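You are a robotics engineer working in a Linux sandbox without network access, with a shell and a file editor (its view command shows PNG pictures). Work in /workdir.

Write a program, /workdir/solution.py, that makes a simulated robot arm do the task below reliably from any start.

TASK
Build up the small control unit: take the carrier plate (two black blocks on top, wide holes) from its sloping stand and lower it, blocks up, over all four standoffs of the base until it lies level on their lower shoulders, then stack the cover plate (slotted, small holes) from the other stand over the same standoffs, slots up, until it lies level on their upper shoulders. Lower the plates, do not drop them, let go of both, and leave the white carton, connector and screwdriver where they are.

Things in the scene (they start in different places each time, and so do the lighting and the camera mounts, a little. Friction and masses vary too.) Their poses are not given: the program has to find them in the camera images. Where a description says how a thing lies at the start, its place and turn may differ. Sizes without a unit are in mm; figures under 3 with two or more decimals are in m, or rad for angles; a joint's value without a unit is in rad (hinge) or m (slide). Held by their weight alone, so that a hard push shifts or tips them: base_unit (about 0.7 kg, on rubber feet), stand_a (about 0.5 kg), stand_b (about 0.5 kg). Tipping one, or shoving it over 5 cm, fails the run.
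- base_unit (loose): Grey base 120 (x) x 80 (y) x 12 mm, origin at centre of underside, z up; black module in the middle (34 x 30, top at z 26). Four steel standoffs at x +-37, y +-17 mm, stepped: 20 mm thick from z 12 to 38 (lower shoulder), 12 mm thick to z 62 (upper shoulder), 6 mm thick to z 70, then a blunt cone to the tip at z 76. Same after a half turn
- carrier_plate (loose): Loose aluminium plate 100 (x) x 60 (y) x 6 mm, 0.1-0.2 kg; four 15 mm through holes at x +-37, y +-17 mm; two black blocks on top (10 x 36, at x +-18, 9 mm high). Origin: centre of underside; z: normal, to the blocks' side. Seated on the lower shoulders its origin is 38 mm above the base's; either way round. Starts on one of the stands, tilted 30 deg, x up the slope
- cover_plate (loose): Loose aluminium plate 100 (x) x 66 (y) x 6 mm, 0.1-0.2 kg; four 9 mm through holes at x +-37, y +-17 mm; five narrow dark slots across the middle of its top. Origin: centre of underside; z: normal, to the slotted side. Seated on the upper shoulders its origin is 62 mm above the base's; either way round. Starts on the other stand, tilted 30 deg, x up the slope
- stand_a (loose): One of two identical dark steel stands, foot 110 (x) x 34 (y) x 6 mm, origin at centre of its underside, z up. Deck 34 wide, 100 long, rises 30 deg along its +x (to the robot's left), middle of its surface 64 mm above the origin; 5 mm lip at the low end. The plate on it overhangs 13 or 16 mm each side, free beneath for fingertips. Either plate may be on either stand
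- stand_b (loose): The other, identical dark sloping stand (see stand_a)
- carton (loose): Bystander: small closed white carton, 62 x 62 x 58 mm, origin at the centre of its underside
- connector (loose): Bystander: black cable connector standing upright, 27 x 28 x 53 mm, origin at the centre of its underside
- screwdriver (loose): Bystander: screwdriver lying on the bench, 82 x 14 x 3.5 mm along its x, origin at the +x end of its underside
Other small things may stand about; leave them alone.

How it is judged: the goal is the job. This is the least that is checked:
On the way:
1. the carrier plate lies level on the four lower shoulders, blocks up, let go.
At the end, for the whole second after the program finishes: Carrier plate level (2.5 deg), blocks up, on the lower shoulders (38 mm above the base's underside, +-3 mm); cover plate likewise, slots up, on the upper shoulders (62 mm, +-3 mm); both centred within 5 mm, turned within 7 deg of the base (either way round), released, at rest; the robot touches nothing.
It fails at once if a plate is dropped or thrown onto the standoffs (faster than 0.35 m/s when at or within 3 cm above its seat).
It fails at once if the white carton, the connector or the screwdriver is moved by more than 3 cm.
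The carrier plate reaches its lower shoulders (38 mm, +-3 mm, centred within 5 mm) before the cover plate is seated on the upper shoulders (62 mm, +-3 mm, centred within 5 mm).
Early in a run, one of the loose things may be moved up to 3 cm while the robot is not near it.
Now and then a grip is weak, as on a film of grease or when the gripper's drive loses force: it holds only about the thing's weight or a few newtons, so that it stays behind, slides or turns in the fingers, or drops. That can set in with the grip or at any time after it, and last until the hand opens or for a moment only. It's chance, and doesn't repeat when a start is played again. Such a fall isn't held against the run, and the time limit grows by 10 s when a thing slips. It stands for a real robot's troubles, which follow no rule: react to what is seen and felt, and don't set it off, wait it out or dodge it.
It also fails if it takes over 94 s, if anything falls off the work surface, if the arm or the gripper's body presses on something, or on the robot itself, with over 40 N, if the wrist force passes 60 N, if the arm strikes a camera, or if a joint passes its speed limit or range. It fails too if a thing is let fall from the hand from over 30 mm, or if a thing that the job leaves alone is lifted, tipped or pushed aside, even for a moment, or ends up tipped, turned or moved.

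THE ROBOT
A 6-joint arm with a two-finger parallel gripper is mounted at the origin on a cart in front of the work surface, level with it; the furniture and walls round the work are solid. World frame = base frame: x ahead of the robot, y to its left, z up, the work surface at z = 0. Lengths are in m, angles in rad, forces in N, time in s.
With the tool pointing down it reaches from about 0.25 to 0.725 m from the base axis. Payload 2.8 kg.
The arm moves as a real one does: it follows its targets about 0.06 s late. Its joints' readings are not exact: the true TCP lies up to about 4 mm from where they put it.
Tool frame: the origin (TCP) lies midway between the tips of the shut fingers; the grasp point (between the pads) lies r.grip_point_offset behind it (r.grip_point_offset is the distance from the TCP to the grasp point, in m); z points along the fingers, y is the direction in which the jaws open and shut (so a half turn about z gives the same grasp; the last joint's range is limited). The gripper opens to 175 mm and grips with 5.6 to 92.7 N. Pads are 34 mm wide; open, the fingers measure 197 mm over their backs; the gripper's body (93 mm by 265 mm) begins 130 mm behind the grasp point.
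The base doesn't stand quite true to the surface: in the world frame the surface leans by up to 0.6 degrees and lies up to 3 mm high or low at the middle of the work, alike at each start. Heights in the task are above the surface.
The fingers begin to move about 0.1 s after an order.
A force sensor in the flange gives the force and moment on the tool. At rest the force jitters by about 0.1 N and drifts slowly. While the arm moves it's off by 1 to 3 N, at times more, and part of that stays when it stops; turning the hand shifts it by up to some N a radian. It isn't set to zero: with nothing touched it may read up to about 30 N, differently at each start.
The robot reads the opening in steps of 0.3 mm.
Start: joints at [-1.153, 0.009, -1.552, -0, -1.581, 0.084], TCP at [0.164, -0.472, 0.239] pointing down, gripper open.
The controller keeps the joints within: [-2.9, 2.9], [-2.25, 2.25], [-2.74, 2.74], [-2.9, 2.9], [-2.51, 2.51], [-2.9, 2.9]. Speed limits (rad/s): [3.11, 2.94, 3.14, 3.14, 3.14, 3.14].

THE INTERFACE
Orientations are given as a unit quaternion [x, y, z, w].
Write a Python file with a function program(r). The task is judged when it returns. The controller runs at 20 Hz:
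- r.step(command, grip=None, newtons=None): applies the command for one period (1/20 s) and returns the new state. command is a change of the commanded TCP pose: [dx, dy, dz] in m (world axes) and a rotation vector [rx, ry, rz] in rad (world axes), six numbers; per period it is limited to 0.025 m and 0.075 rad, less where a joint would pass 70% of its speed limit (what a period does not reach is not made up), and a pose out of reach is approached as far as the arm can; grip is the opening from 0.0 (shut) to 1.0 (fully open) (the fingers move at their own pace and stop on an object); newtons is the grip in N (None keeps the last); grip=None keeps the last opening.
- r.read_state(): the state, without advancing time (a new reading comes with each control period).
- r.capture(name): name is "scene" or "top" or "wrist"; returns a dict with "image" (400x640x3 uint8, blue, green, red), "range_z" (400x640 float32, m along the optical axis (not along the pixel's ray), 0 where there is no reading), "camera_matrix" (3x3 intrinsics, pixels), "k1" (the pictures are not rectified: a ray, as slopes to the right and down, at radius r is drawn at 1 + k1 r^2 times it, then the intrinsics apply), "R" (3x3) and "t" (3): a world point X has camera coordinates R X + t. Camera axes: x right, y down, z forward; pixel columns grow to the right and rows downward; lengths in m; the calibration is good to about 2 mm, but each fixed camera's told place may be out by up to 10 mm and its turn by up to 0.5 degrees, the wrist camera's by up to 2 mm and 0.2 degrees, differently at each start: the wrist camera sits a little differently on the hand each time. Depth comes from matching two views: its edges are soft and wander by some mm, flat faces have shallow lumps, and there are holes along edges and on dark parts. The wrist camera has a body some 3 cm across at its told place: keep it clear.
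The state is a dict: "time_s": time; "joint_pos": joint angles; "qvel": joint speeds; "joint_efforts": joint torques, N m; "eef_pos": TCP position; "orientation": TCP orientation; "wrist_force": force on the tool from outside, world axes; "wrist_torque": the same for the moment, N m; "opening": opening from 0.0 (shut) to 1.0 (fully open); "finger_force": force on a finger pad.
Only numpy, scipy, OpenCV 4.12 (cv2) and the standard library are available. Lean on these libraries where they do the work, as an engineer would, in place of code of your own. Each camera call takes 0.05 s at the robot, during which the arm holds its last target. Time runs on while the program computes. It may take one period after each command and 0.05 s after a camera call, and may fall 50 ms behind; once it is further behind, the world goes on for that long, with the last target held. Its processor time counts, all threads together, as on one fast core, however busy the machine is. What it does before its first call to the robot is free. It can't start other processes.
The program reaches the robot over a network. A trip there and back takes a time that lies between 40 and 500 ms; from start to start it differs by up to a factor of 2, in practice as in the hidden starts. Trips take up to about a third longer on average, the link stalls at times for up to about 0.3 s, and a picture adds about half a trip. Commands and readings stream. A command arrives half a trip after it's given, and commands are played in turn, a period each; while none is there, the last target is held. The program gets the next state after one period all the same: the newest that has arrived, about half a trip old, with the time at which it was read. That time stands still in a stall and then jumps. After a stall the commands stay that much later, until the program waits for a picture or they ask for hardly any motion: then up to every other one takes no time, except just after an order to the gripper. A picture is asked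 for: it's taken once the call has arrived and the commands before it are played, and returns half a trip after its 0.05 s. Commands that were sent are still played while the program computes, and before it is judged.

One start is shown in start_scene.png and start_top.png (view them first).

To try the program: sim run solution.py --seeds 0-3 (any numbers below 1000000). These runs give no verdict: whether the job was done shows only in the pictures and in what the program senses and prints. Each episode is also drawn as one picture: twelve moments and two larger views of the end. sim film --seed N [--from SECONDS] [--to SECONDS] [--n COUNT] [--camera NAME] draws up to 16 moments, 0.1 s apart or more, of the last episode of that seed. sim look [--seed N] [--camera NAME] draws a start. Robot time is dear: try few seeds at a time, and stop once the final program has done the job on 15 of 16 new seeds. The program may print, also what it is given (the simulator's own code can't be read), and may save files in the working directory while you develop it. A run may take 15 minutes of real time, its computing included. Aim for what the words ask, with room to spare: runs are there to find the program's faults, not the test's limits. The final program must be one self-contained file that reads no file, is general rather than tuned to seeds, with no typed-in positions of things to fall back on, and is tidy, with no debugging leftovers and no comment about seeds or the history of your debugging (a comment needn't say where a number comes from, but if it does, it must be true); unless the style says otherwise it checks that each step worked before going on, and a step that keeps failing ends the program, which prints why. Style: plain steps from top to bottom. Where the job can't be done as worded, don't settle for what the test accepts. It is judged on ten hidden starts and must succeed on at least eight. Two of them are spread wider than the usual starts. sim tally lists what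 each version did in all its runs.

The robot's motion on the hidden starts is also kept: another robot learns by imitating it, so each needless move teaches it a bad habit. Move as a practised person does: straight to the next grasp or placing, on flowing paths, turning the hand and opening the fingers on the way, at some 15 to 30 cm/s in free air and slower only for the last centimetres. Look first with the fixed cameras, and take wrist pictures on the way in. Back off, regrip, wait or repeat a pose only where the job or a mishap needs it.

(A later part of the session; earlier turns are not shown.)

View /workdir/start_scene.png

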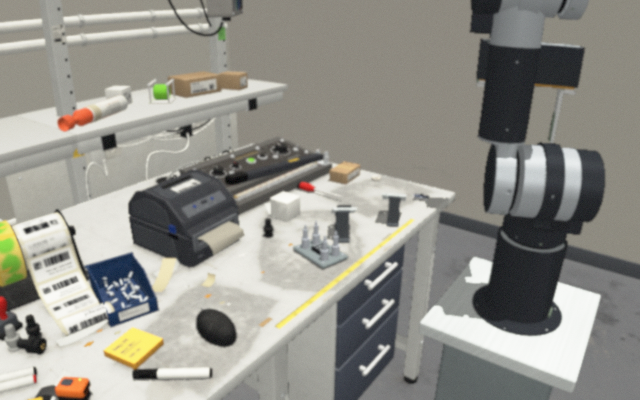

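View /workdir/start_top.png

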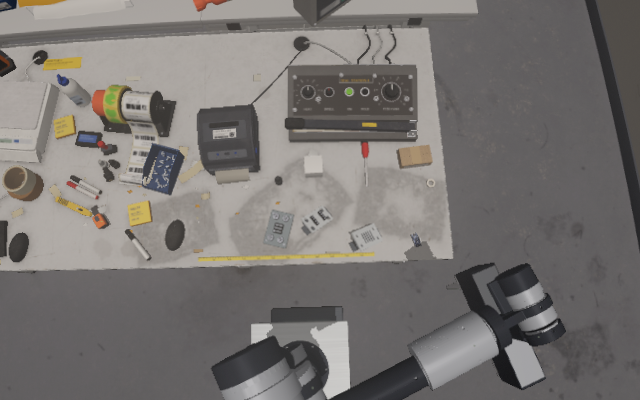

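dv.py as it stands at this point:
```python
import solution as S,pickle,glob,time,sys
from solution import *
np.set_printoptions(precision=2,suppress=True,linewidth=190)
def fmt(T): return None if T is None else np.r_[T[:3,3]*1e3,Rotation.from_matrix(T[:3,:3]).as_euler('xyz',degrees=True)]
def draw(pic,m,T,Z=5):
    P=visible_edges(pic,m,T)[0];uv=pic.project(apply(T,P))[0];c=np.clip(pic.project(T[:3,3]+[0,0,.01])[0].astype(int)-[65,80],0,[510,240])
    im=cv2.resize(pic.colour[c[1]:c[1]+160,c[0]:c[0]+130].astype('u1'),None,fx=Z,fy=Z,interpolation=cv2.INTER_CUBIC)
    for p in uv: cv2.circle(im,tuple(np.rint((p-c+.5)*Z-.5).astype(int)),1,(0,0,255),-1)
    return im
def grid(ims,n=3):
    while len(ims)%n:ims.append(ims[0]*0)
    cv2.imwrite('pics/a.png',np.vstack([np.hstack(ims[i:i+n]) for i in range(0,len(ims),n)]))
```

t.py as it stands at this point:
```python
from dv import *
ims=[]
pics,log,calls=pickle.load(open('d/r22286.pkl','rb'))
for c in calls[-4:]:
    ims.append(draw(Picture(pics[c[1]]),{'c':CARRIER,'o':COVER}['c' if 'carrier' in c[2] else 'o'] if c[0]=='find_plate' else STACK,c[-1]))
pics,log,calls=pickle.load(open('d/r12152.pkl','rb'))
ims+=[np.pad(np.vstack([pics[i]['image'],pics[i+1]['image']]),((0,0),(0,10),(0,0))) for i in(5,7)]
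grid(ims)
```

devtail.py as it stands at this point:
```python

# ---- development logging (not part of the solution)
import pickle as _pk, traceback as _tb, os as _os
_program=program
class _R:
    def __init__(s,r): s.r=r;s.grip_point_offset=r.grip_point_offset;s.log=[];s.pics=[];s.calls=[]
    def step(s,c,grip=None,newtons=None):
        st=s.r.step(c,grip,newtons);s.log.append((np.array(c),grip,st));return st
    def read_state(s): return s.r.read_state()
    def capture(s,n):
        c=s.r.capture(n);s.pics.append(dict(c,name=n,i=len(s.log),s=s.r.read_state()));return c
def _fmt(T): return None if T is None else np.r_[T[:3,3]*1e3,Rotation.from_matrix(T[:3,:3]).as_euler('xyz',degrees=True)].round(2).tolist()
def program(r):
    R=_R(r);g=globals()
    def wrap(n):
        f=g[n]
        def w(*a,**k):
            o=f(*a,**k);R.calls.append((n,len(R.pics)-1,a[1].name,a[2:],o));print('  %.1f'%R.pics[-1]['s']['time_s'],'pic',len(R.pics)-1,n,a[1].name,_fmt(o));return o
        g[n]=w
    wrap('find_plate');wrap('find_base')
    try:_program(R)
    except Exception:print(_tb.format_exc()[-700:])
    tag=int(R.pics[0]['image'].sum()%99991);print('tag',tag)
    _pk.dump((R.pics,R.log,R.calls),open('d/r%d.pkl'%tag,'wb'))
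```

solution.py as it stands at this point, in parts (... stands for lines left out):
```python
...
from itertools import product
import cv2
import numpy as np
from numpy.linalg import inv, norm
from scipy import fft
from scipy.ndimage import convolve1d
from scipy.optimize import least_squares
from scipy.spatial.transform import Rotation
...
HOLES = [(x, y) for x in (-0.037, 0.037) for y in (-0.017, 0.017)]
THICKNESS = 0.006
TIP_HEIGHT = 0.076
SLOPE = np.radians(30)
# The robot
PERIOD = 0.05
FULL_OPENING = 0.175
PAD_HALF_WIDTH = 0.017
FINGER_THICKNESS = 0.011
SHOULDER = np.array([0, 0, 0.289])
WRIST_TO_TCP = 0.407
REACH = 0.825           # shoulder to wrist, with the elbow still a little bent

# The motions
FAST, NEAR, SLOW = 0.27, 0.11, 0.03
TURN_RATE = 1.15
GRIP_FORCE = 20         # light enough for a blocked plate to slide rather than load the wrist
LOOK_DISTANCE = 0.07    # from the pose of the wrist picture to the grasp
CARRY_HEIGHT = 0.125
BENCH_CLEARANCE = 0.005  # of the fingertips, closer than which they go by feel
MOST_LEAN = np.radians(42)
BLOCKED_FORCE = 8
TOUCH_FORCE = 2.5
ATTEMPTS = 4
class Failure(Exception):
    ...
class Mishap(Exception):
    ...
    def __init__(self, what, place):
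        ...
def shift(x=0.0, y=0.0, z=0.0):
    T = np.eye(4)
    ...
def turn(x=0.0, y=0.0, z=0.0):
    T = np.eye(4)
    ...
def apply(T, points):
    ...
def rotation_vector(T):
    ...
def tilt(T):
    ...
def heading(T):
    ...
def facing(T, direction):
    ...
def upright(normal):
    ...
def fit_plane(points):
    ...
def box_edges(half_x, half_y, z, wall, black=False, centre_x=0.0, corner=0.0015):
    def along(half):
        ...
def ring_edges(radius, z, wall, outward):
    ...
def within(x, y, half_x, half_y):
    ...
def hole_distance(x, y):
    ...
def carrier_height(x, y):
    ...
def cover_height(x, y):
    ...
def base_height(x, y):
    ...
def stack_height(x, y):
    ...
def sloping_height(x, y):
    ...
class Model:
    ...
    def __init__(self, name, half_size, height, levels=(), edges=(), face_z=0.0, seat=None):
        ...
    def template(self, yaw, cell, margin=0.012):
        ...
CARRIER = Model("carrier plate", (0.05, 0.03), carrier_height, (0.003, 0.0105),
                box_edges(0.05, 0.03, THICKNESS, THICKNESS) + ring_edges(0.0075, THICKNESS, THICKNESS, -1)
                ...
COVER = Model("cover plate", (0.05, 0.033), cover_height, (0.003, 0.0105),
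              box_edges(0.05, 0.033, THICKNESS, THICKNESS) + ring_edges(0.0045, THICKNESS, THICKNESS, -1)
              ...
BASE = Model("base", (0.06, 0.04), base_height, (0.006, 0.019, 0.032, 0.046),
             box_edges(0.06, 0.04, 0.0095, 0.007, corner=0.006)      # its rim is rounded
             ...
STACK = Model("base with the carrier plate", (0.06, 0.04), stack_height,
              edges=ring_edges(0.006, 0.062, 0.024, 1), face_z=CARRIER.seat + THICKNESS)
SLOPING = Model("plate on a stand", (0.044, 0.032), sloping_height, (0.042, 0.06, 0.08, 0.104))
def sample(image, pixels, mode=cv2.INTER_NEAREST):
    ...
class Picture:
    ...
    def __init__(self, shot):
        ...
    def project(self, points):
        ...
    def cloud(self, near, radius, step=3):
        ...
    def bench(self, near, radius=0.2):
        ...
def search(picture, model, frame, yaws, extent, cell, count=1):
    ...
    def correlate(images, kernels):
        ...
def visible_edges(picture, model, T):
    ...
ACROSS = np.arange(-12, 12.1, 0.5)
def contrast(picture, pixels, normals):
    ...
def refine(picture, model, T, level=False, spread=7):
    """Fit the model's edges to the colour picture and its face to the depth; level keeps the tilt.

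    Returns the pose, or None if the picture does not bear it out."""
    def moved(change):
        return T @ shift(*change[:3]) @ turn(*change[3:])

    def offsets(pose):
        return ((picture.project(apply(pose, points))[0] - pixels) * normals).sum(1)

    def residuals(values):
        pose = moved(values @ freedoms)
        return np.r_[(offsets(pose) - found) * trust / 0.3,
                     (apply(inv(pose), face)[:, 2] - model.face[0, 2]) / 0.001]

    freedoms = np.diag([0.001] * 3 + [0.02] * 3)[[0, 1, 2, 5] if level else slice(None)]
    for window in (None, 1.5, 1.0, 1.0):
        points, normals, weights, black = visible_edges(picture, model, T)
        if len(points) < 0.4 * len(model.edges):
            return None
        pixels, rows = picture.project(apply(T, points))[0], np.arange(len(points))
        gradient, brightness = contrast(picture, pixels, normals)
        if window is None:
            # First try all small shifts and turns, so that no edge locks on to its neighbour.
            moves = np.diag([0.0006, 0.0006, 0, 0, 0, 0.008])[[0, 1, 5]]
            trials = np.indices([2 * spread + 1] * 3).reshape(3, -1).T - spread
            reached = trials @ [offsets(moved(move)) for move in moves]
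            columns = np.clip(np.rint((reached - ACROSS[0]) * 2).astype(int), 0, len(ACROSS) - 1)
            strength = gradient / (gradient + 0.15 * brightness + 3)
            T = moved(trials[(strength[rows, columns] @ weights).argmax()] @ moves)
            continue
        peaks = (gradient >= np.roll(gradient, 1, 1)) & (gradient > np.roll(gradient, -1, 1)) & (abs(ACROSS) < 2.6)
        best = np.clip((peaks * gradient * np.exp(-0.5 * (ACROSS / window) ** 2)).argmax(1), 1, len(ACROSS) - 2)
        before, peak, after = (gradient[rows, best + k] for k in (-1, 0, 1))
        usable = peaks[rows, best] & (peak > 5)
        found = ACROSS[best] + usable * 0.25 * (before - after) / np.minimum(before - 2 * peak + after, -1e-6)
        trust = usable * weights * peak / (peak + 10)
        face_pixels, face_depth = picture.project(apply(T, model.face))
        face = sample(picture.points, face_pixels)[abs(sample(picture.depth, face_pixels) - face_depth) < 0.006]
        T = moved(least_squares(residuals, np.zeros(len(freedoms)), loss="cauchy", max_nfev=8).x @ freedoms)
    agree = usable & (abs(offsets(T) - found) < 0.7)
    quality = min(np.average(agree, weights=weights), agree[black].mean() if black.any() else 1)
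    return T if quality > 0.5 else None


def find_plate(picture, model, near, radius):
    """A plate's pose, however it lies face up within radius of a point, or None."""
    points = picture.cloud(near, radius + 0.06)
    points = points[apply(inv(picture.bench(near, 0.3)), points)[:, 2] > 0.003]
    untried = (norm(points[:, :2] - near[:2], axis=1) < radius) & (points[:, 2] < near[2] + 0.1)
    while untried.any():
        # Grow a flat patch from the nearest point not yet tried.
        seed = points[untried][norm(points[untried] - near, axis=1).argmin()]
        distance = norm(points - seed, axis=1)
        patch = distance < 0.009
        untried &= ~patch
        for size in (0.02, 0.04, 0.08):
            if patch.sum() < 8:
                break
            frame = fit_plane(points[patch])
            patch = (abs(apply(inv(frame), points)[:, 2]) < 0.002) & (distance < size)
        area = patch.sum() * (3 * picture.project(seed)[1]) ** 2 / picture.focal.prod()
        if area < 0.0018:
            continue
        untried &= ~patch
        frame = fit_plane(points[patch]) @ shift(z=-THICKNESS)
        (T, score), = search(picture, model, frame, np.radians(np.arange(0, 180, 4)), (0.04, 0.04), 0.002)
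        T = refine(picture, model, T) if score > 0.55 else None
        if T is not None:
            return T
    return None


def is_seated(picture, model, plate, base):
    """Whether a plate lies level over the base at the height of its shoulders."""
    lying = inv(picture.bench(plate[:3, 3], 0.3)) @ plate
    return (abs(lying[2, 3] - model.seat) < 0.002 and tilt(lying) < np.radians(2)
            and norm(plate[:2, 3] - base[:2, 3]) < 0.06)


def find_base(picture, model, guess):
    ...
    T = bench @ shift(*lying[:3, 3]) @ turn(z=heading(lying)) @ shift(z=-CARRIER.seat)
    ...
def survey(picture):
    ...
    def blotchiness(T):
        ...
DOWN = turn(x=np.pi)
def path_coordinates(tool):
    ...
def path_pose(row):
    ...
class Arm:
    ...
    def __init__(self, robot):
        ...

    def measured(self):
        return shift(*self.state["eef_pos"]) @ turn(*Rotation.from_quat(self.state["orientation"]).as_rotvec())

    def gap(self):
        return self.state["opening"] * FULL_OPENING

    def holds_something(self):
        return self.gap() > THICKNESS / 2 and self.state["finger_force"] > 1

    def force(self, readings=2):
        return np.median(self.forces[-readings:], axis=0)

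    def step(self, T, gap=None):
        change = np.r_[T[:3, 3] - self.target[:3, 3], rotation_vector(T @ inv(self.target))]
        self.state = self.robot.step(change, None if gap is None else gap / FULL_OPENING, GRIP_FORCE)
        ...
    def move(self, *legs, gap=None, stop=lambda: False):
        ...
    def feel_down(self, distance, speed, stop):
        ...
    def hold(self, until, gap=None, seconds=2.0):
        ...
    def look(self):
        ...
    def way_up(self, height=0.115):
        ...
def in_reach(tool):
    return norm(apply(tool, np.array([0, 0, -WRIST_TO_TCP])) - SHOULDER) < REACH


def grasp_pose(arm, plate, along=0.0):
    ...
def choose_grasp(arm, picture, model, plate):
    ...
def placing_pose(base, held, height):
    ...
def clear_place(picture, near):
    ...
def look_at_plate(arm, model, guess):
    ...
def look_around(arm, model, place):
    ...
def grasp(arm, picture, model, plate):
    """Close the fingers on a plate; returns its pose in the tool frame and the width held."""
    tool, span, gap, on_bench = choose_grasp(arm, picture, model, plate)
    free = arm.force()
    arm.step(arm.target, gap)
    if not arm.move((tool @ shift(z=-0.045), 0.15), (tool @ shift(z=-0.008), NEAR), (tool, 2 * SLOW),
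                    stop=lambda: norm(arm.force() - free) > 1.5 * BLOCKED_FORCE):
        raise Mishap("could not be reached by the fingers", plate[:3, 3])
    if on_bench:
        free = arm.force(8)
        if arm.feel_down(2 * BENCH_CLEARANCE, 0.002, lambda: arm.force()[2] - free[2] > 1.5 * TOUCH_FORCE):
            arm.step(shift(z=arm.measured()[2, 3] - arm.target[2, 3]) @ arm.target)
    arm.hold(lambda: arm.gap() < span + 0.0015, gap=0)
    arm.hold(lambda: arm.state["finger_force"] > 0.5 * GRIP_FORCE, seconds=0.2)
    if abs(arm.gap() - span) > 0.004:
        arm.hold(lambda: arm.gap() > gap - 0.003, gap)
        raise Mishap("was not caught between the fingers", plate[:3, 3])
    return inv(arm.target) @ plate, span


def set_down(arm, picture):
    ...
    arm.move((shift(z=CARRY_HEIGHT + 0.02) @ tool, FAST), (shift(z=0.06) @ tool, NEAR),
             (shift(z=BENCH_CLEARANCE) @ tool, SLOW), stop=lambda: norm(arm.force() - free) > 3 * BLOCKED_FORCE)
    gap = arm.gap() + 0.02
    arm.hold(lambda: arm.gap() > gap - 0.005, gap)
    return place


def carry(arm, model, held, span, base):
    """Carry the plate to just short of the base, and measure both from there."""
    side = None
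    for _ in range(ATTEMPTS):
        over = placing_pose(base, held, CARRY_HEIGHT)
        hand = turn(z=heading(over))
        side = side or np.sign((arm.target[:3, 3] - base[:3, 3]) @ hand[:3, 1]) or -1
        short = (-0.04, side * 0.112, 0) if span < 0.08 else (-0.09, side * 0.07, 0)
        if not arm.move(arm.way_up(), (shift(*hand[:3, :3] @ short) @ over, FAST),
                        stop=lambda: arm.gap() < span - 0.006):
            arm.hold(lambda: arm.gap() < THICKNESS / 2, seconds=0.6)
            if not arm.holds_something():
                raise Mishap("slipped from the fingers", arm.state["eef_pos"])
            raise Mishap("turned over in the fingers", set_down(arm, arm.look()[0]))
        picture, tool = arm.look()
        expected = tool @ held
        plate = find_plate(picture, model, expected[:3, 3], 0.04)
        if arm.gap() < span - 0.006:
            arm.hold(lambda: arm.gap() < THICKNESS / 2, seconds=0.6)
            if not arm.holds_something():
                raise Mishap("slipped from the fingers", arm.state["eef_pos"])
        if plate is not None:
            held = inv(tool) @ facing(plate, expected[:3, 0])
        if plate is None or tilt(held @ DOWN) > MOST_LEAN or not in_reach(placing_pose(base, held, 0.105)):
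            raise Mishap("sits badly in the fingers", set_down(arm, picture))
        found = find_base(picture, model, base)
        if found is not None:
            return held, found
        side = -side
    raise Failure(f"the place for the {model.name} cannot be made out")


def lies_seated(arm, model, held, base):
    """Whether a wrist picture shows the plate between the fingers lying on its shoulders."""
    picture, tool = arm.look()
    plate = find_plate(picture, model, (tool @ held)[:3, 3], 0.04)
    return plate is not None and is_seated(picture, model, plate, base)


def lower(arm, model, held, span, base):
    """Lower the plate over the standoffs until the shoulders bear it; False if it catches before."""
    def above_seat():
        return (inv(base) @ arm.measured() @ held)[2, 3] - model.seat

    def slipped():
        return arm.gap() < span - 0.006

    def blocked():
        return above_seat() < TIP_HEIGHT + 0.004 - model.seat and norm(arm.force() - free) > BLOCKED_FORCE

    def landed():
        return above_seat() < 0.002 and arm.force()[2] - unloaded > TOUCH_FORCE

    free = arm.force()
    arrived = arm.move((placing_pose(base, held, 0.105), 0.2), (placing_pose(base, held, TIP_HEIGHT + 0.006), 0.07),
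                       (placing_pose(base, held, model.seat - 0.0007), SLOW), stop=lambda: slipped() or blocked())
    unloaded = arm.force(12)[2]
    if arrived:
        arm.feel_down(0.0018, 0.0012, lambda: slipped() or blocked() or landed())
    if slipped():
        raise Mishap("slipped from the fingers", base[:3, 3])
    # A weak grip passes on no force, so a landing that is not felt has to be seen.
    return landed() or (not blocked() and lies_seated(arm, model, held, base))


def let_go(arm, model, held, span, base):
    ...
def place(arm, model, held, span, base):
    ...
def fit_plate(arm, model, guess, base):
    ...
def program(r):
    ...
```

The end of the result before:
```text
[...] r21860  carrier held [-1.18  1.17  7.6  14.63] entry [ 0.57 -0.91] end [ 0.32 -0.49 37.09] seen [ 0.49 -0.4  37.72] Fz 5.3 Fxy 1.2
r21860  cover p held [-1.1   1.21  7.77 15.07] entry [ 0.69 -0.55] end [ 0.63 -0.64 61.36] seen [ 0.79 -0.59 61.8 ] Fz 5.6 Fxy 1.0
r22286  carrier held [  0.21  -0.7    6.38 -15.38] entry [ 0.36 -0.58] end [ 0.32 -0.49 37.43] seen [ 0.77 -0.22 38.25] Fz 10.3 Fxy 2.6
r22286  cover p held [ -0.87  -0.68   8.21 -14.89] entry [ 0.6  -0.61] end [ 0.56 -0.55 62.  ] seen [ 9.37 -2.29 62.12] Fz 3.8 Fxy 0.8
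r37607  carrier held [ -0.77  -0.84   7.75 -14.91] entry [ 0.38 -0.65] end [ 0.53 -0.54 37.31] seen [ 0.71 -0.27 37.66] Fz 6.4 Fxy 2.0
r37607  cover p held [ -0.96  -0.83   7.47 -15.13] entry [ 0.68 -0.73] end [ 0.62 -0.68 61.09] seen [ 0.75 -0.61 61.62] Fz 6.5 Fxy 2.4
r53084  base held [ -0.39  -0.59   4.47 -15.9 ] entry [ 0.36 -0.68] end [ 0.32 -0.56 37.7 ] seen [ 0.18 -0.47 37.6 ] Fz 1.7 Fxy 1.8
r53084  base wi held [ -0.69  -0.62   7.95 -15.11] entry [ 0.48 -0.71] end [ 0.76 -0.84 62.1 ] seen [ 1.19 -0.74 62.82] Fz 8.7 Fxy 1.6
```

```bash
cd /workdir; cat > t.py <<'E'
from dv import *
for f in sorted(glob.glob('d/r*.pkl')):
    pics,log,calls=pickle.load(open(f,'rb'))
    p=pics[1]['s']['eef_pos']+np.cumsum([l[0][:3] for l in log],0)
    e=np.array([l[2]['eef_pos'] for l in log])-p
    ff=np.array([l[2]['finger_force'] for l in log])>10
    on=np.nonzero(ff[1:]&~ff[:-1])[0]+1;off=np.nonzero(~ff[1:]&ff[:-1])[0]
    print(f,[e[k]*1e3 for ab in zip(on[:2],off[:2]) for k in ab])
E
python3 t.py; sed -i 's/if score > 0.55 else/if score > 0.45 else/; s/quality > 0.5 else/quality > 0.55 else/' solution.py; bash run.sh 3-8
```

```text
d/r12152.pkl [array([ 0.2 , -0.56,  0.78]), array([ 0.4 , -0.29,  0.86]), array([ 0.28, -0.5 ,  0.84]), array([ -1.67,  -1.03, -27.64])]
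d/r1822.pkl [array([ 0.26, -0.5 ,  0.86]), array([ 0.44, -0.16,  1.1 ]), array([ 0.16, -0.63,  0.75]), array([ 0.4 , -0.23,  1.11])]
d/r21860.pkl [array([ 0.24, -0.52,  0.82]), array([ 0.51, -0.21,  1.07]), array([ 0.2 , -0.54,  0.68]), array([ 0.44, -0.38,  1.05])]
d/r22286.pkl [array([ 0.24, -0.45,  0.71]), array([ 0.23, -0.45, -1.32]), array([ -1.61,   0.13, -25.88]), array([ 0.58, -0.22,  1.26])]
d/r26346.pkl []
d/r37607.pkl [array([ 0.27, -0.38,  0.74]), array([ 0.42, -0.28,  1.04]), array([ 0.26, -0.48,  0.85]), array([ 0.4 , -0.24,  1.06])]
d/r53084.pkl [array([ 0.28, -0.5 ,  0.97]), array([ 0.2 , -0.31,  0.72]), array([ 0.18, -0.31,  0.66]), array([ 1.04, -0.4 ,  1.85])]
seed 3: ran (24.52 s, 1.17 s of it while the program computed)
  : {'wrist_N': 5.07, 'joint_speed': 0.44}
  printed:
      3.0 pic 2 find_plate carrier plate [565.14, -423.73, 68.52, -0.23, -29.92, 109.87]
      7.9 pic 3 find_plate carrier plate [410.16, 83.85, 128.17, -0.13, 0.51, 10.0]
      7.9 pic 3 find_base carrier plate [451.49, 187.37, 4.03, 0.33, 0.34, 3.92]
      12.3 pic 4 find_plate carrier plate [452.06, 187.08, 41.52, 0.84, 0.14, 4.04]
      14.7 pic 5 find_plate cover plate [486.87, -75.79, 67.74, -0.07, -30.11, 129.78]
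      18.7 pic 6 find_plate cover plate [419.81, 73.8, 130.91, 0.67, 0.39, 3.83]
      18.7 pic 6 find_plate carrier plate [452.57, 187.56, 42.09, 0.62, 0.08, 3.89]
      18.7 pic 6 find_base cover plate [451.42, 187.47, 4.09, 0.34, 0.31, 3.98]
      22.2 pic 7 find_plate cover plate [452.12, 186.86, 65.78, 0.51, 0.39, 4.02]
    Both plates are seated.
    tag 26346
seed 4: ran (23.64 s, 1.64 s of it while the program computed)
  : {'wrist_N': 6.07, 'joint_speed': 0.42}
  printed:
      3.1 pic 2 find_plate carrier plate [517.84, -402.48, 66.37, -0.21, -30.11, 100.87]
      7.6 pic 3 find_plate carrier plate [412.56, -4.5, 129.87, 0.04, 0.29, 160.09]
      7.6 pic 3 find_base carrier plate [501.69, 72.74, 1.45, -0.13, -0.35, 158.07]
      11.8 pic 4 find_plate carrier plate [502.28, 72.51, 39.4, -0.71, -0.28, 158.26]
      14.1 pic 5 find_plate cover plate [568.9, -195.55, 65.47, 0.1, -30.19, 100.3]
      17.8 pic 6 find_plate cover plate [423.84, -15.51, 128.81, -0.27, -0.11, 158.24]
      17.8 pic 6 find_plate carrier plate [502.54, 72.91, 39.48, -0.58, -0.57, 158.14]
      17.8 pic 6 find_base cover plate [501.77, 72.85, 1.49, -0.13, -0.34, 158.15]
      21.3 pic 7 find_plate cover plate [502.44, 72.27, 63.39, -0.09, -0.24, 158.03]
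    Both plates are seated.
    tag 12152
seed 5: ran (24.5 s, 1.26 s of it while the program computed)
  : {'wrist_N': 8.31, 'joint_speed': 0.43}
  printed:
      3.0 pic 2 find_plate carrier plate [514.14, -186.25, 65.29, 0.26, -29.13, 79.87]
      7.2 pic 3 find_plate carrier plate [456.01, 22.5, 128.0, 0.06, -1.03, 169.66]
      7.2 pic 3 find_base carrier plate [495.23, 139.26, 1.73, -0.17, -0.28, 168.41]
      11.3 pic 4 find_plate carrier plate [495.84, 139.03, 39.83, -0.83, -0.23, 168.67]
      14.5 pic 5 find_plate cover plate [551.86, -336.84, 65.6, 0.11, -30.12, 122.88]
      18.8 pic 6 find_plate cover plate [434.22, 37.7, 129.46, -0.59, 0.1, 168.39]
      18.8 pic 6 find_plate carrier plate [496.88, 139.51, 39.64, -0.73, -0.32, 168.84]
      18.8 pic 6 find_base cover plate [495.13, 139.05, 1.71, -0.2, -0.28, 168.43]
      22.2 pic 7 find_plate cover plate [495.82, 138.48, 63.76, -0.3, -0.32, 168.58]
    Both plates are seated.
    tag 22286
seed 6: ran (26.95 s, 1.66 s of it while the program computed)
  : {'wrist_N': 6.47, 'joint_speed': 0.4}
  printed:
      4.2 pic 2 find_plate carrier plate [631.3, -143.65, 68.79, 0.35, -30.15, 92.68]
      8.4 pic 3 find_plate carrier plate [361.71, 106.94, 131.17, 0.03, 0.09, 170.19]
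      8.4 pic 3 find_base carrier plate [443.77, 206.98, 5.4, -0.3, -0.4, 173.15]
      13.0 pic 4 find_plate carrier plate [444.5, 206.77, 42.78, -1.06, -0.96, 173.21]
      16.3 pic 5 find_plate cover plate [584.28, -262.32, 69.37, 0.29, -30.16, 111.3]
      20.8 pic 6 find_plate cover plate [391.8, 99.2, 130.58, -0.39, -0.4, 173.08]
      20.8 pic 6 find_plate carrier plate [444.75, 206.87, 43.34, -0.06, -0.7, 173.33]
      20.8 pic 6 find_base cover plate [444.16, 206.86, 5.53, -0.29, -0.38, 173.12]
      24.7 pic 7 find_plate cover plate [444.86, 206.26, 66.95, -0.29, -0.5, 173.14]
    Both plates are seated.
    tag 37607
seed 7: ran (23.78 s, 0.99 s of it while the program computed)
  : {'wrist_N': 5.41, 'joint_speed': 0.33}
  printed:
      2.5 pic 2 find_plate carrier plate [436.33, -392.89, 68.07, 0.23, -30.1, 127.84]
      7.5 pic 3 find_plate carrier plate [411.84, 198.88, 130.01, -0.32, -0.47, 160.04]
      7.5 pic 3 find_base carrier plate [479.03, 276.19, 2.29, -0.17, -0.51, 165.47]
      11.1 pic 4 find_plate carrier plate [479.91, 275.87, 40.81, -0.71, 0.03, 165.29]
      14.4 pic 5 find_plate cover plate [528.27, -194.87, 67.12, -0.02, -30.02, 94.02]
      18.5 pic 6 find_plate cover plate [412.86, 179.18, 129.11, -0.32, -0.56, 165.61]
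      18.5 pic 6 find_plate carrier plate [480.01, 276.54, 40.25, -0.58, -0.75, 165.5]
      18.5 pic 6 find_base cover plate [479.21, 276.0, 2.28, -0.16, -0.49, 165.51]
      21.3 pic 7 find_plate cover plate [480.22, 275.51, 64.7, -0.33, -0.35, 165.49]
    Both plates are seated.
    tag 88311
seed 8: ran (26.67 s, 1.34 s of it while the program computed)
  : {'wrist_N': 6.84, 'joint_speed': 0.35}
  printed:
      3.7 pic 2 find_plate carrier plate [642.9, -213.52, 67.56, 0.1, -30.1, 92.79]
      8.2 pic 3 find_plate carrier plate [436.27, 34.8, 130.39, 0.0, 0.08, 9.77]
      8.2 pic 3 find_base carrier plate [470.5, 157.34, 3.42, 0.17, 0.28, 14.37]
      12.8 pic 4 find_plate carrier plate [470.97, 157.14, 41.17, 0.67, 0.52, 14.46]
      15.9 pic 5 find_plate cover plate [451.14, -277.24, 68.34, 0.3, -30.03, 96.39]
      20.5 pic 6 find_plate cover plate [460.18, 40.41, 129.74, 0.19, 0.18, 14.24]
      20.5 pic 6 find_plate carrier plate [471.86, 157.26, 41.37, 0.42, 0.22, 14.46]
      20.5 pic 6 find_base cover plate [470.44, 157.47, 3.48, 0.16, 0.26, 14.19]
      24.2 pic 7 find_plate cover plate [471.32, 157.14, 65.26, 0.22, 0.28, 14.29]
    Both plates are seated.
    tag 18925
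6 run
```

```bash
cd /workdir; python3 - <<'E'
s=open('solution.py').read()
def rep(a,b):
    global s
    assert s.count(a)==1,a
    s=s.replace(a,b)
def between(a,b,new):
    global s
    i=s.index(a);j=s.index(b,i) if b else len(s)
    s=s[:i]+new+s[j:]
between("    def holds_something","    def force(self",'''    def has_lost(self, span):
        """Whether the fingers have closed further than a plate of this width allows."""
        return self.gap() < span - 0.006

''')
rep('''    return inv(arm.target) @ plate, span
''','''    arm.target = shift(*arm.state["eef_pos"] - arm.target[:3, 3]) @ arm.target     # cancels the arm's steady offset
    return inv(arm.target) @ plate, span
''')
rep("model.seat - 0.0007","model.seat")
rep("REACH = 0.825           # shoulder to wrist, with the elbow still a little bent","REACH = 0.24, 0.828     # shoulder to wrist, short of the elbow's folded and stretched ends")
rep("return norm(apply(tool, np.array([0, 0, -WRIST_TO_TCP])) - SHOULDER) < REACH","return REACH[0] < norm(apply(tool, np.array([0, 0, -WRIST_TO_TCP])) - SHOULDER) < REACH[1]")
between("def carry(","def lies_seated",'''def check_grip(arm, span):
    """Raise a Mishap if the plate has slipped; whatever the fingers still hold is laid down first."""
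    if not arm.has_lost(span):
        return
    if arm.hold(lambda: arm.gap() < THICKNESS / 2, seconds=1.0):
        raise Mishap("slipped from the fingers", arm.state["eef_pos"])
    arm.move(arm.way_up())
    raise Mishap("slipped in the fingers", set_down(arm, arm.look()[0]))


def can_place(model, held, base):
    return tilt(held @ DOWN) < MOST_LEAN and all(in_reach(placing_pose(base, held, height))
                                                 for height in (model.seat, CARRY_HEIGHT))


def carry(arm, model, held, span, base):
    """Carry the plate to just short of the base, and measure both from there."""
    over = placing_pose(base, held, CARRY_HEIGHT)
    hand = turn(z=heading(over))[:3, :3]
    near_side = 1 if (arm.target[:3, 3] - base[:3, 3]) @ hand[:, 1] > 0.02 else -1
    back, aside = (0.04, 0.112) if span == 2 * model.half_size[1] else (0.09, 0.07)
    for short in ((-back, near_side * aside, 0), (-0.13, 0, 0), (-back, -near_side * aside, 0)):
        arm.move(arm.way_up(), (shift(*hand @ short) @ over, FAST), stop=lambda: arm.has_lost(span))
        check_grip(arm, span)
        picture, tool = arm.look()
        expected = tool @ held
        plate = find_plate(picture, model, expected[:3, 3], 0.04)
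        if plate is not None:
            held = inv(tool) @ facing(plate, expected[:3, 0])
        if plate is None or not can_place(model, held, base):
            arm.hold(lambda: arm.has_lost(span), seconds=0.4)
            check_grip(arm, span)
            raise Mishap("sits badly in the fingers", set_down(arm, picture))
        found = find_base(picture, model, base)
        if found is not None:
            return held, found
    raise Failure(f"the place for the {model.name} cannot be made out")


''')
rep('''    def slipped():
        return arm.gap() < span - 0.006

''','')
between("    arrived = arm.move(","    # A weak grip",'''    arrived = arm.move((placing_pose(base, held, 0.105), 0.2), (placing_pose(base, held, TIP_HEIGHT + 0.006), 0.07),
                       (placing_pose(base, held, model.seat), SLOW), stop=lambda: arm.has_lost(span) or blocked())
    unloaded = arm.force(12)[2]
    if arrived:
        arm.feel_down(0.0018, 0.0012, lambda: arm.has_lost(span) or blocked() or landed())
    check_grip(arm, span)
''')
open('solution.py','w').write(s)
d=open('devtail.py').read()
d=d.replace('''        st=s.r.step(c,grip,newtons);''','''        if FAULT: grip,newtons=s.fault(grip,newtons)
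        st=s.r.step(c,grip,newtons);''').replace('''    def read_state''','''    n=0;k=None;g=1.;done=()
    def fault(s,grip,newtons):
        if grip is not None:s.g=grip
        if len(s.log)>1:
            f,f0=s.log[-1][2]['finger_force'],s.log[-2][2]['finger_force']
            if f>10>=f0 and s.g==0 and s.log[-1][2]['opening']>.2: s.k=len(s.log);s.w=s.log[-1][2]['opening']
        if s.k is not None and s.g==0:
            name='carrier' if s.w<.36 else 'cover';t=FAULT.get(name)
            if t is not None and name not in s.done:
                a=len(s.log)-s.k
                if t[0]<=a<t[1]: return s.w+.03,newtons
                if a>=t[1]: s.done+=(name,);print('  injected',name,s.log[-1][2]['eef_pos'].round(3))
        return s.g,newtons
    def read_state''').replace("    wrap('find_plate')","""    if FAULT.get('mis'):
        fb=g['find_base'];seen=[]
        def fb2(p,m,b):
            o=fb(p,m,b)
            if m not in seen and o is not None: seen.append(m);o=o@shift(*FAULT['mis'])
            return o
        g['find_base']=fb2
    wrap('find_plate')""")
open('devtail.py','w').write(d)
E
cat > run.sh <<'E'
(cat solution.py; echo "FAULT=${2:-{\}}"; cat devtail.py) > dev.py; sim run dev.py --seeds $1 | grep -v drawn | sed 's/peaks (forces.*limit)//'
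E
bash run.sh 9-10 "{'carrier':(0,9),'cover':(20,24)}"; bash run.sh 11-12 "{'carrier':(26,30),'cover':(50,54)}"; bash run.sh 6 "{'mis':(0.003,0.0045)}"
```

```text
seed 9: ran (39.47 s, 1.65 s of it while the program computed)
  : {'wrist_N': 8.42, 'joint_speed': 0.42}
  printed:
      3.1 pic 2 find_plate carrier plate [442.83, -127.58, 67.96, -0.15, -30.0, 123.32]
      injected carrier [ 0.441 -0.126  0.061]
    The carrier plate slipped from the fingers.
      7.0 pic 3 find_plate carrier plate [442.18, -128.07, 67.57, -0.37, -30.21, 123.48]
      8.3 pic 4 find_plate carrier plate [442.14, -128.01, 68.02, -0.13, -29.93, 123.39]
      12.3 pic 5 find_plate carrier plate [551.15, -24.86, 128.88, -0.08, 0.9, 10.03]
      12.3 pic 5 find_base carrier plate [593.0, 100.91, 4.11, 0.13, 0.1, 13.79]
      16.6 pic 6 find_plate carrier plate [593.14, 101.01, 41.54, 0.32, -0.25, 13.8]
      20.1 pic 7 find_plate cover plate [510.99, -441.53, 68.95, 0.09, -29.93, 109.75]
      injected cover [ 0.527 -0.338  0.12 ]
    The cover plate slipped from the fingers.
      24.8 pic 8 find_plate cover plate [540.41, -265.55, 4.01, -0.12, -0.1, 143.82]
      26.4 pic 9 find_plate cover plate [540.31, -265.9, 4.16, 0.26, 0.23, 143.82]
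      33.1 pic 10 find_plate cover plate [580.59, -18.21, 129.65, 0.14, 0.18, 13.74]
      33.1 pic 10 find_plate carrier plate [594.03, 100.92, 42.2, 0.12, -0.4, 13.65]
      33.1 pic 10 find_base cover plate [593.32, 101.16, 4.11, 0.09, 0.12, 13.73]
      37.0 pic 11 find_plate cover plate [593.07, 101.16, 65.61, 0.25, 0.04, 13.68]
    Both plates are seated.
    tag 4178
seed 10: ran (35.18 s, 2.27 s of it while the program computed)
  : {'wrist_N': 13.93, 'joint_speed': 0.47}
  printed:
      3.2 pic 2 find_plate carrier plate [516.43, -231.67, 65.98, 0.01, -30.0, 141.7]
      injected carrier [ 0.526 -0.239  0.051]
    The carrier plate slipped from the fingers.
      7.6 pic 3 find_plate carrier plate [517.07, -230.91, 65.05, -0.15, -30.03, 142.16]
      9.1 pic 4 find_plate carrier plate [517.05, -230.71, 65.93, 0.14, -29.91, 142.04]
      12.6 pic 5 find_plate carrier plate [402.05, -40.7, 132.77, -0.86, -0.75, 160.01]
      12.6 pic 5 find_base carrier plate [485.52, 27.87, 1.2, -0.18, -0.24, 161.68]
      16.3 pic 6 find_plate carrier plate [485.81, 27.95, 39.24, -0.48, -0.15, 161.69]
      18.6 pic 7 find_plate cover plate [553.44, -112.88, 65.73, 0.05, -30.02, 103.93]
      injected cover [ 0.484 -0.088  0.119]
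    The cover plate slipped from the fingers.
      23.2 pic 8 find_plate cover plate [453.37, -80.12, 1.02, -0.01, -0.36, 132.76]
      24.6 pic 9 find_plate cover plate [454.11, -80.17, 1.38, -0.19, -0.36, 132.75]
      29.4 pic 10 find_plate cover plate [414.59, -65.36, 127.0, -0.1, 0.11, 161.61]
      29.4 pic 10 find_plate carrier plate [486.05, 28.44, 40.04, -0.72, -0.69, 161.73]
      29.4 pic 10 find_base cover plate [484.85, 27.78, 1.82, -0.11, -0.2, 161.46]
      32.9 pic 11 find_plate cover plate [485.53, 28.03, 63.72, -0.19, -0.35, 161.41]
    Both plates are seated.
    tag 91834
2 run
seed 11: ran (43.21 s, 2.5 s of it while the program computed)
  : {'wrist_N': 9.39, 'joint_speed': 0.32}
  printed:
      3.2 pic 2 find_plate carrier plate [554.73, -160.72, 67.64, 0.45, -30.15, 69.44]
      injected carrier [ 0.506 -0.015  0.121]
    The carrier plate slipped from the fingers.
      8.4 pic 3 find_plate carrier plate [474.87, 61.0, 3.18, 0.5, -0.41, 134.92]
      9.9 pic 4 find_plate carrier plate [476.06, 60.81, 2.9, 0.41, -0.16, 135.02]
      15.7 pic 5 find_plate carrier plate [451.94, 133.28, 127.67, 0.4, -0.45, 149.98]
      15.7 pic 5 find_base carrier plate [538.4, 231.46, 3.31, 0.06, -0.36, 155.25]
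      20.5 pic 6 find_plate carrier plate [538.29, 231.38, 40.88, 0.35, -0.22, 155.21]
      24.4 pic 7 find_plate cover plate [414.79, -412.13, 69.06, 0.48, -30.19, 118.54]
      injected cover [0.453 0.104 0.122]
      29.2 pic 8 find_plate cover plate [457.04, 154.45, 11.57, -6.88, 5.96, 151.68]
      29.2 pic 8 find_plate carrier plate [538.52, 230.88, 40.44, 1.09, -0.25, 155.08]
      29.2 pic 8 find_base cover plate [538.88, 231.15, 2.48, -0.02, -0.41, 154.99]
    The cover plate slipped from the fingers.
      30.6 pic 9 find_plate cover plate [456.97, 152.83, 3.42, 0.15, -0.13, 149.34]
      32.0 pic 10 find_plate cover plate [457.47, 152.79, 3.1, 0.29, -0.1, 149.27]
      37.3 pic 11 find_plate cover plate [455.1, 145.48, 127.53, 0.35, -0.26, 155.37]
      37.3 pic 11 find_plate carrier plate [538.23, 230.94, 41.11, 0.82, -0.27, 155.19]
      37.3 pic 11 find_base cover plate [538.55, 231.21, 3.24, 0.05, -0.32, 155.23]
      40.9 pic 12 find_plate cover plate [538.4, 230.8, 64.99, 0.08, -0.08, 155.12]
    Both plates are seated.
    tag 83912
seed 12: stopped at 33.89 s: the force at the wrist passed 60 N (33.89 s, 3.62 s of it while the program computed)
  : {'wrist_N': 63.37, 'joint_speed': 0.63}
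  printed:
      2.7 pic 2 find_plate carrier plate [443.41, -294.74, 69.0, 0.35, -29.95, 88.73]
      injected carrier [ 0.464 -0.095  0.121]
    The carrier plate slipped from the fingers.
      7.6 pic 3 find_plate carrier plate [486.65, -11.47, 3.84, 0.85, 0.04, 101.66]
      9.2 pic 4 find_plate carrier plate [487.45, -12.27, 4.12, 0.26, -0.12, 101.68]
      16.0 pic 5 find_plate carrier plate [487.52, 165.89, 131.94, -0.13, 0.03, 159.84]
      16.0 pic 5 find_base carrier plate [548.73, 268.33, 4.97, -0.29, -0.23, 162.87]
      20.8 pic 6 find_plate carrier plate [548.09, 268.28, 42.38, -0.49, -0.41, 162.92]
      23.5 pic 7 find_plate cover plate [529.09, -120.87, 68.23, -0.04, -30.13, 114.47]
      27.4 pic 8 find_plate cover plate [477.17, 174.05, 132.72, -0.31, -0.28, 162.92]
      27.4 pic 8 find_plate carrier plate [548.32, 268.54, 42.5, -0.03, -0.43, 162.9]
      27.4 pic 8 find_base cover plate [548.28, 268.48, 4.54, -0.38, -0.21, 162.83]
      injected cover [0.524 0.228 0.108]
    The cover plate slipped from the fingers.
      30.5 pic 9 find_plate cover plate [691.59, 420.1, 39.56, -89.32, 2.54, 162.39]
2 run
seed 6: ran (33.45 s, 1.66 s of it while the program computed)
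  : {'wrist_N': 29.57, 'joint_speed': 0.4}
  printed:
      3.5 pic 2 find_plate carrier plate [631.33, -143.68, 68.81, 0.15, -30.02, 92.69]
      7.7 pic 3 find_plate carrier plate [361.48, 107.46, 131.19, 0.17, 0.03, 170.14]
      7.7 pic 3 find_base carrier plate [440.14, 202.82, 5.48, -0.3, -0.41, 173.19]
    The carrier plate caught on the standoffs.
      11.6 pic 4 find_plate carrier plate [388.25, 96.48, 131.69, -0.61, -1.34, 173.38]
      11.6 pic 4 find_base carrier plate [440.12, 202.71, 5.53, -0.29, -0.37, 173.24]
      16.2 pic 5 find_plate carrier plate [440.68, 202.77, 42.89, -0.74, -0.51, 173.32]
      19.5 pic 6 find_plate cover plate [584.29, -262.34, 69.36, 0.14, -30.03, 111.3]
      23.9 pic 7 find_plate cover plate [388.38, 97.66, 132.88, -0.61, -0.19, 173.38]
      23.9 pic 7 find_plate carrier plate [440.85, 202.92, 43.38, -0.24, -0.66, 173.25]
      23.9 pic 7 find_base cover plate [436.81, 198.61, 5.46, -0.29, -0.38, 173.29]
    The cover plate caught on the standoffs.
      27.3 pic 8 find_plate cover plate [385.41, 92.11, 131.84, -0.44, -0.03, 173.37]
      27.3 pic 8 find_plate carrier plate [437.91, 199.09, 43.35, -0.23, -0.72, 173.36]
      27.3 pic 8 find_base cover plate [437.3, 198.96, 5.45, -0.3, -0.37, 173.39]
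      31.0 pic 9 find_plate cover plate [437.75, 198.62, 66.9, -0.47, -0.53, 173.29]
    Both plates are seated.
    tag 37607
1 run
```

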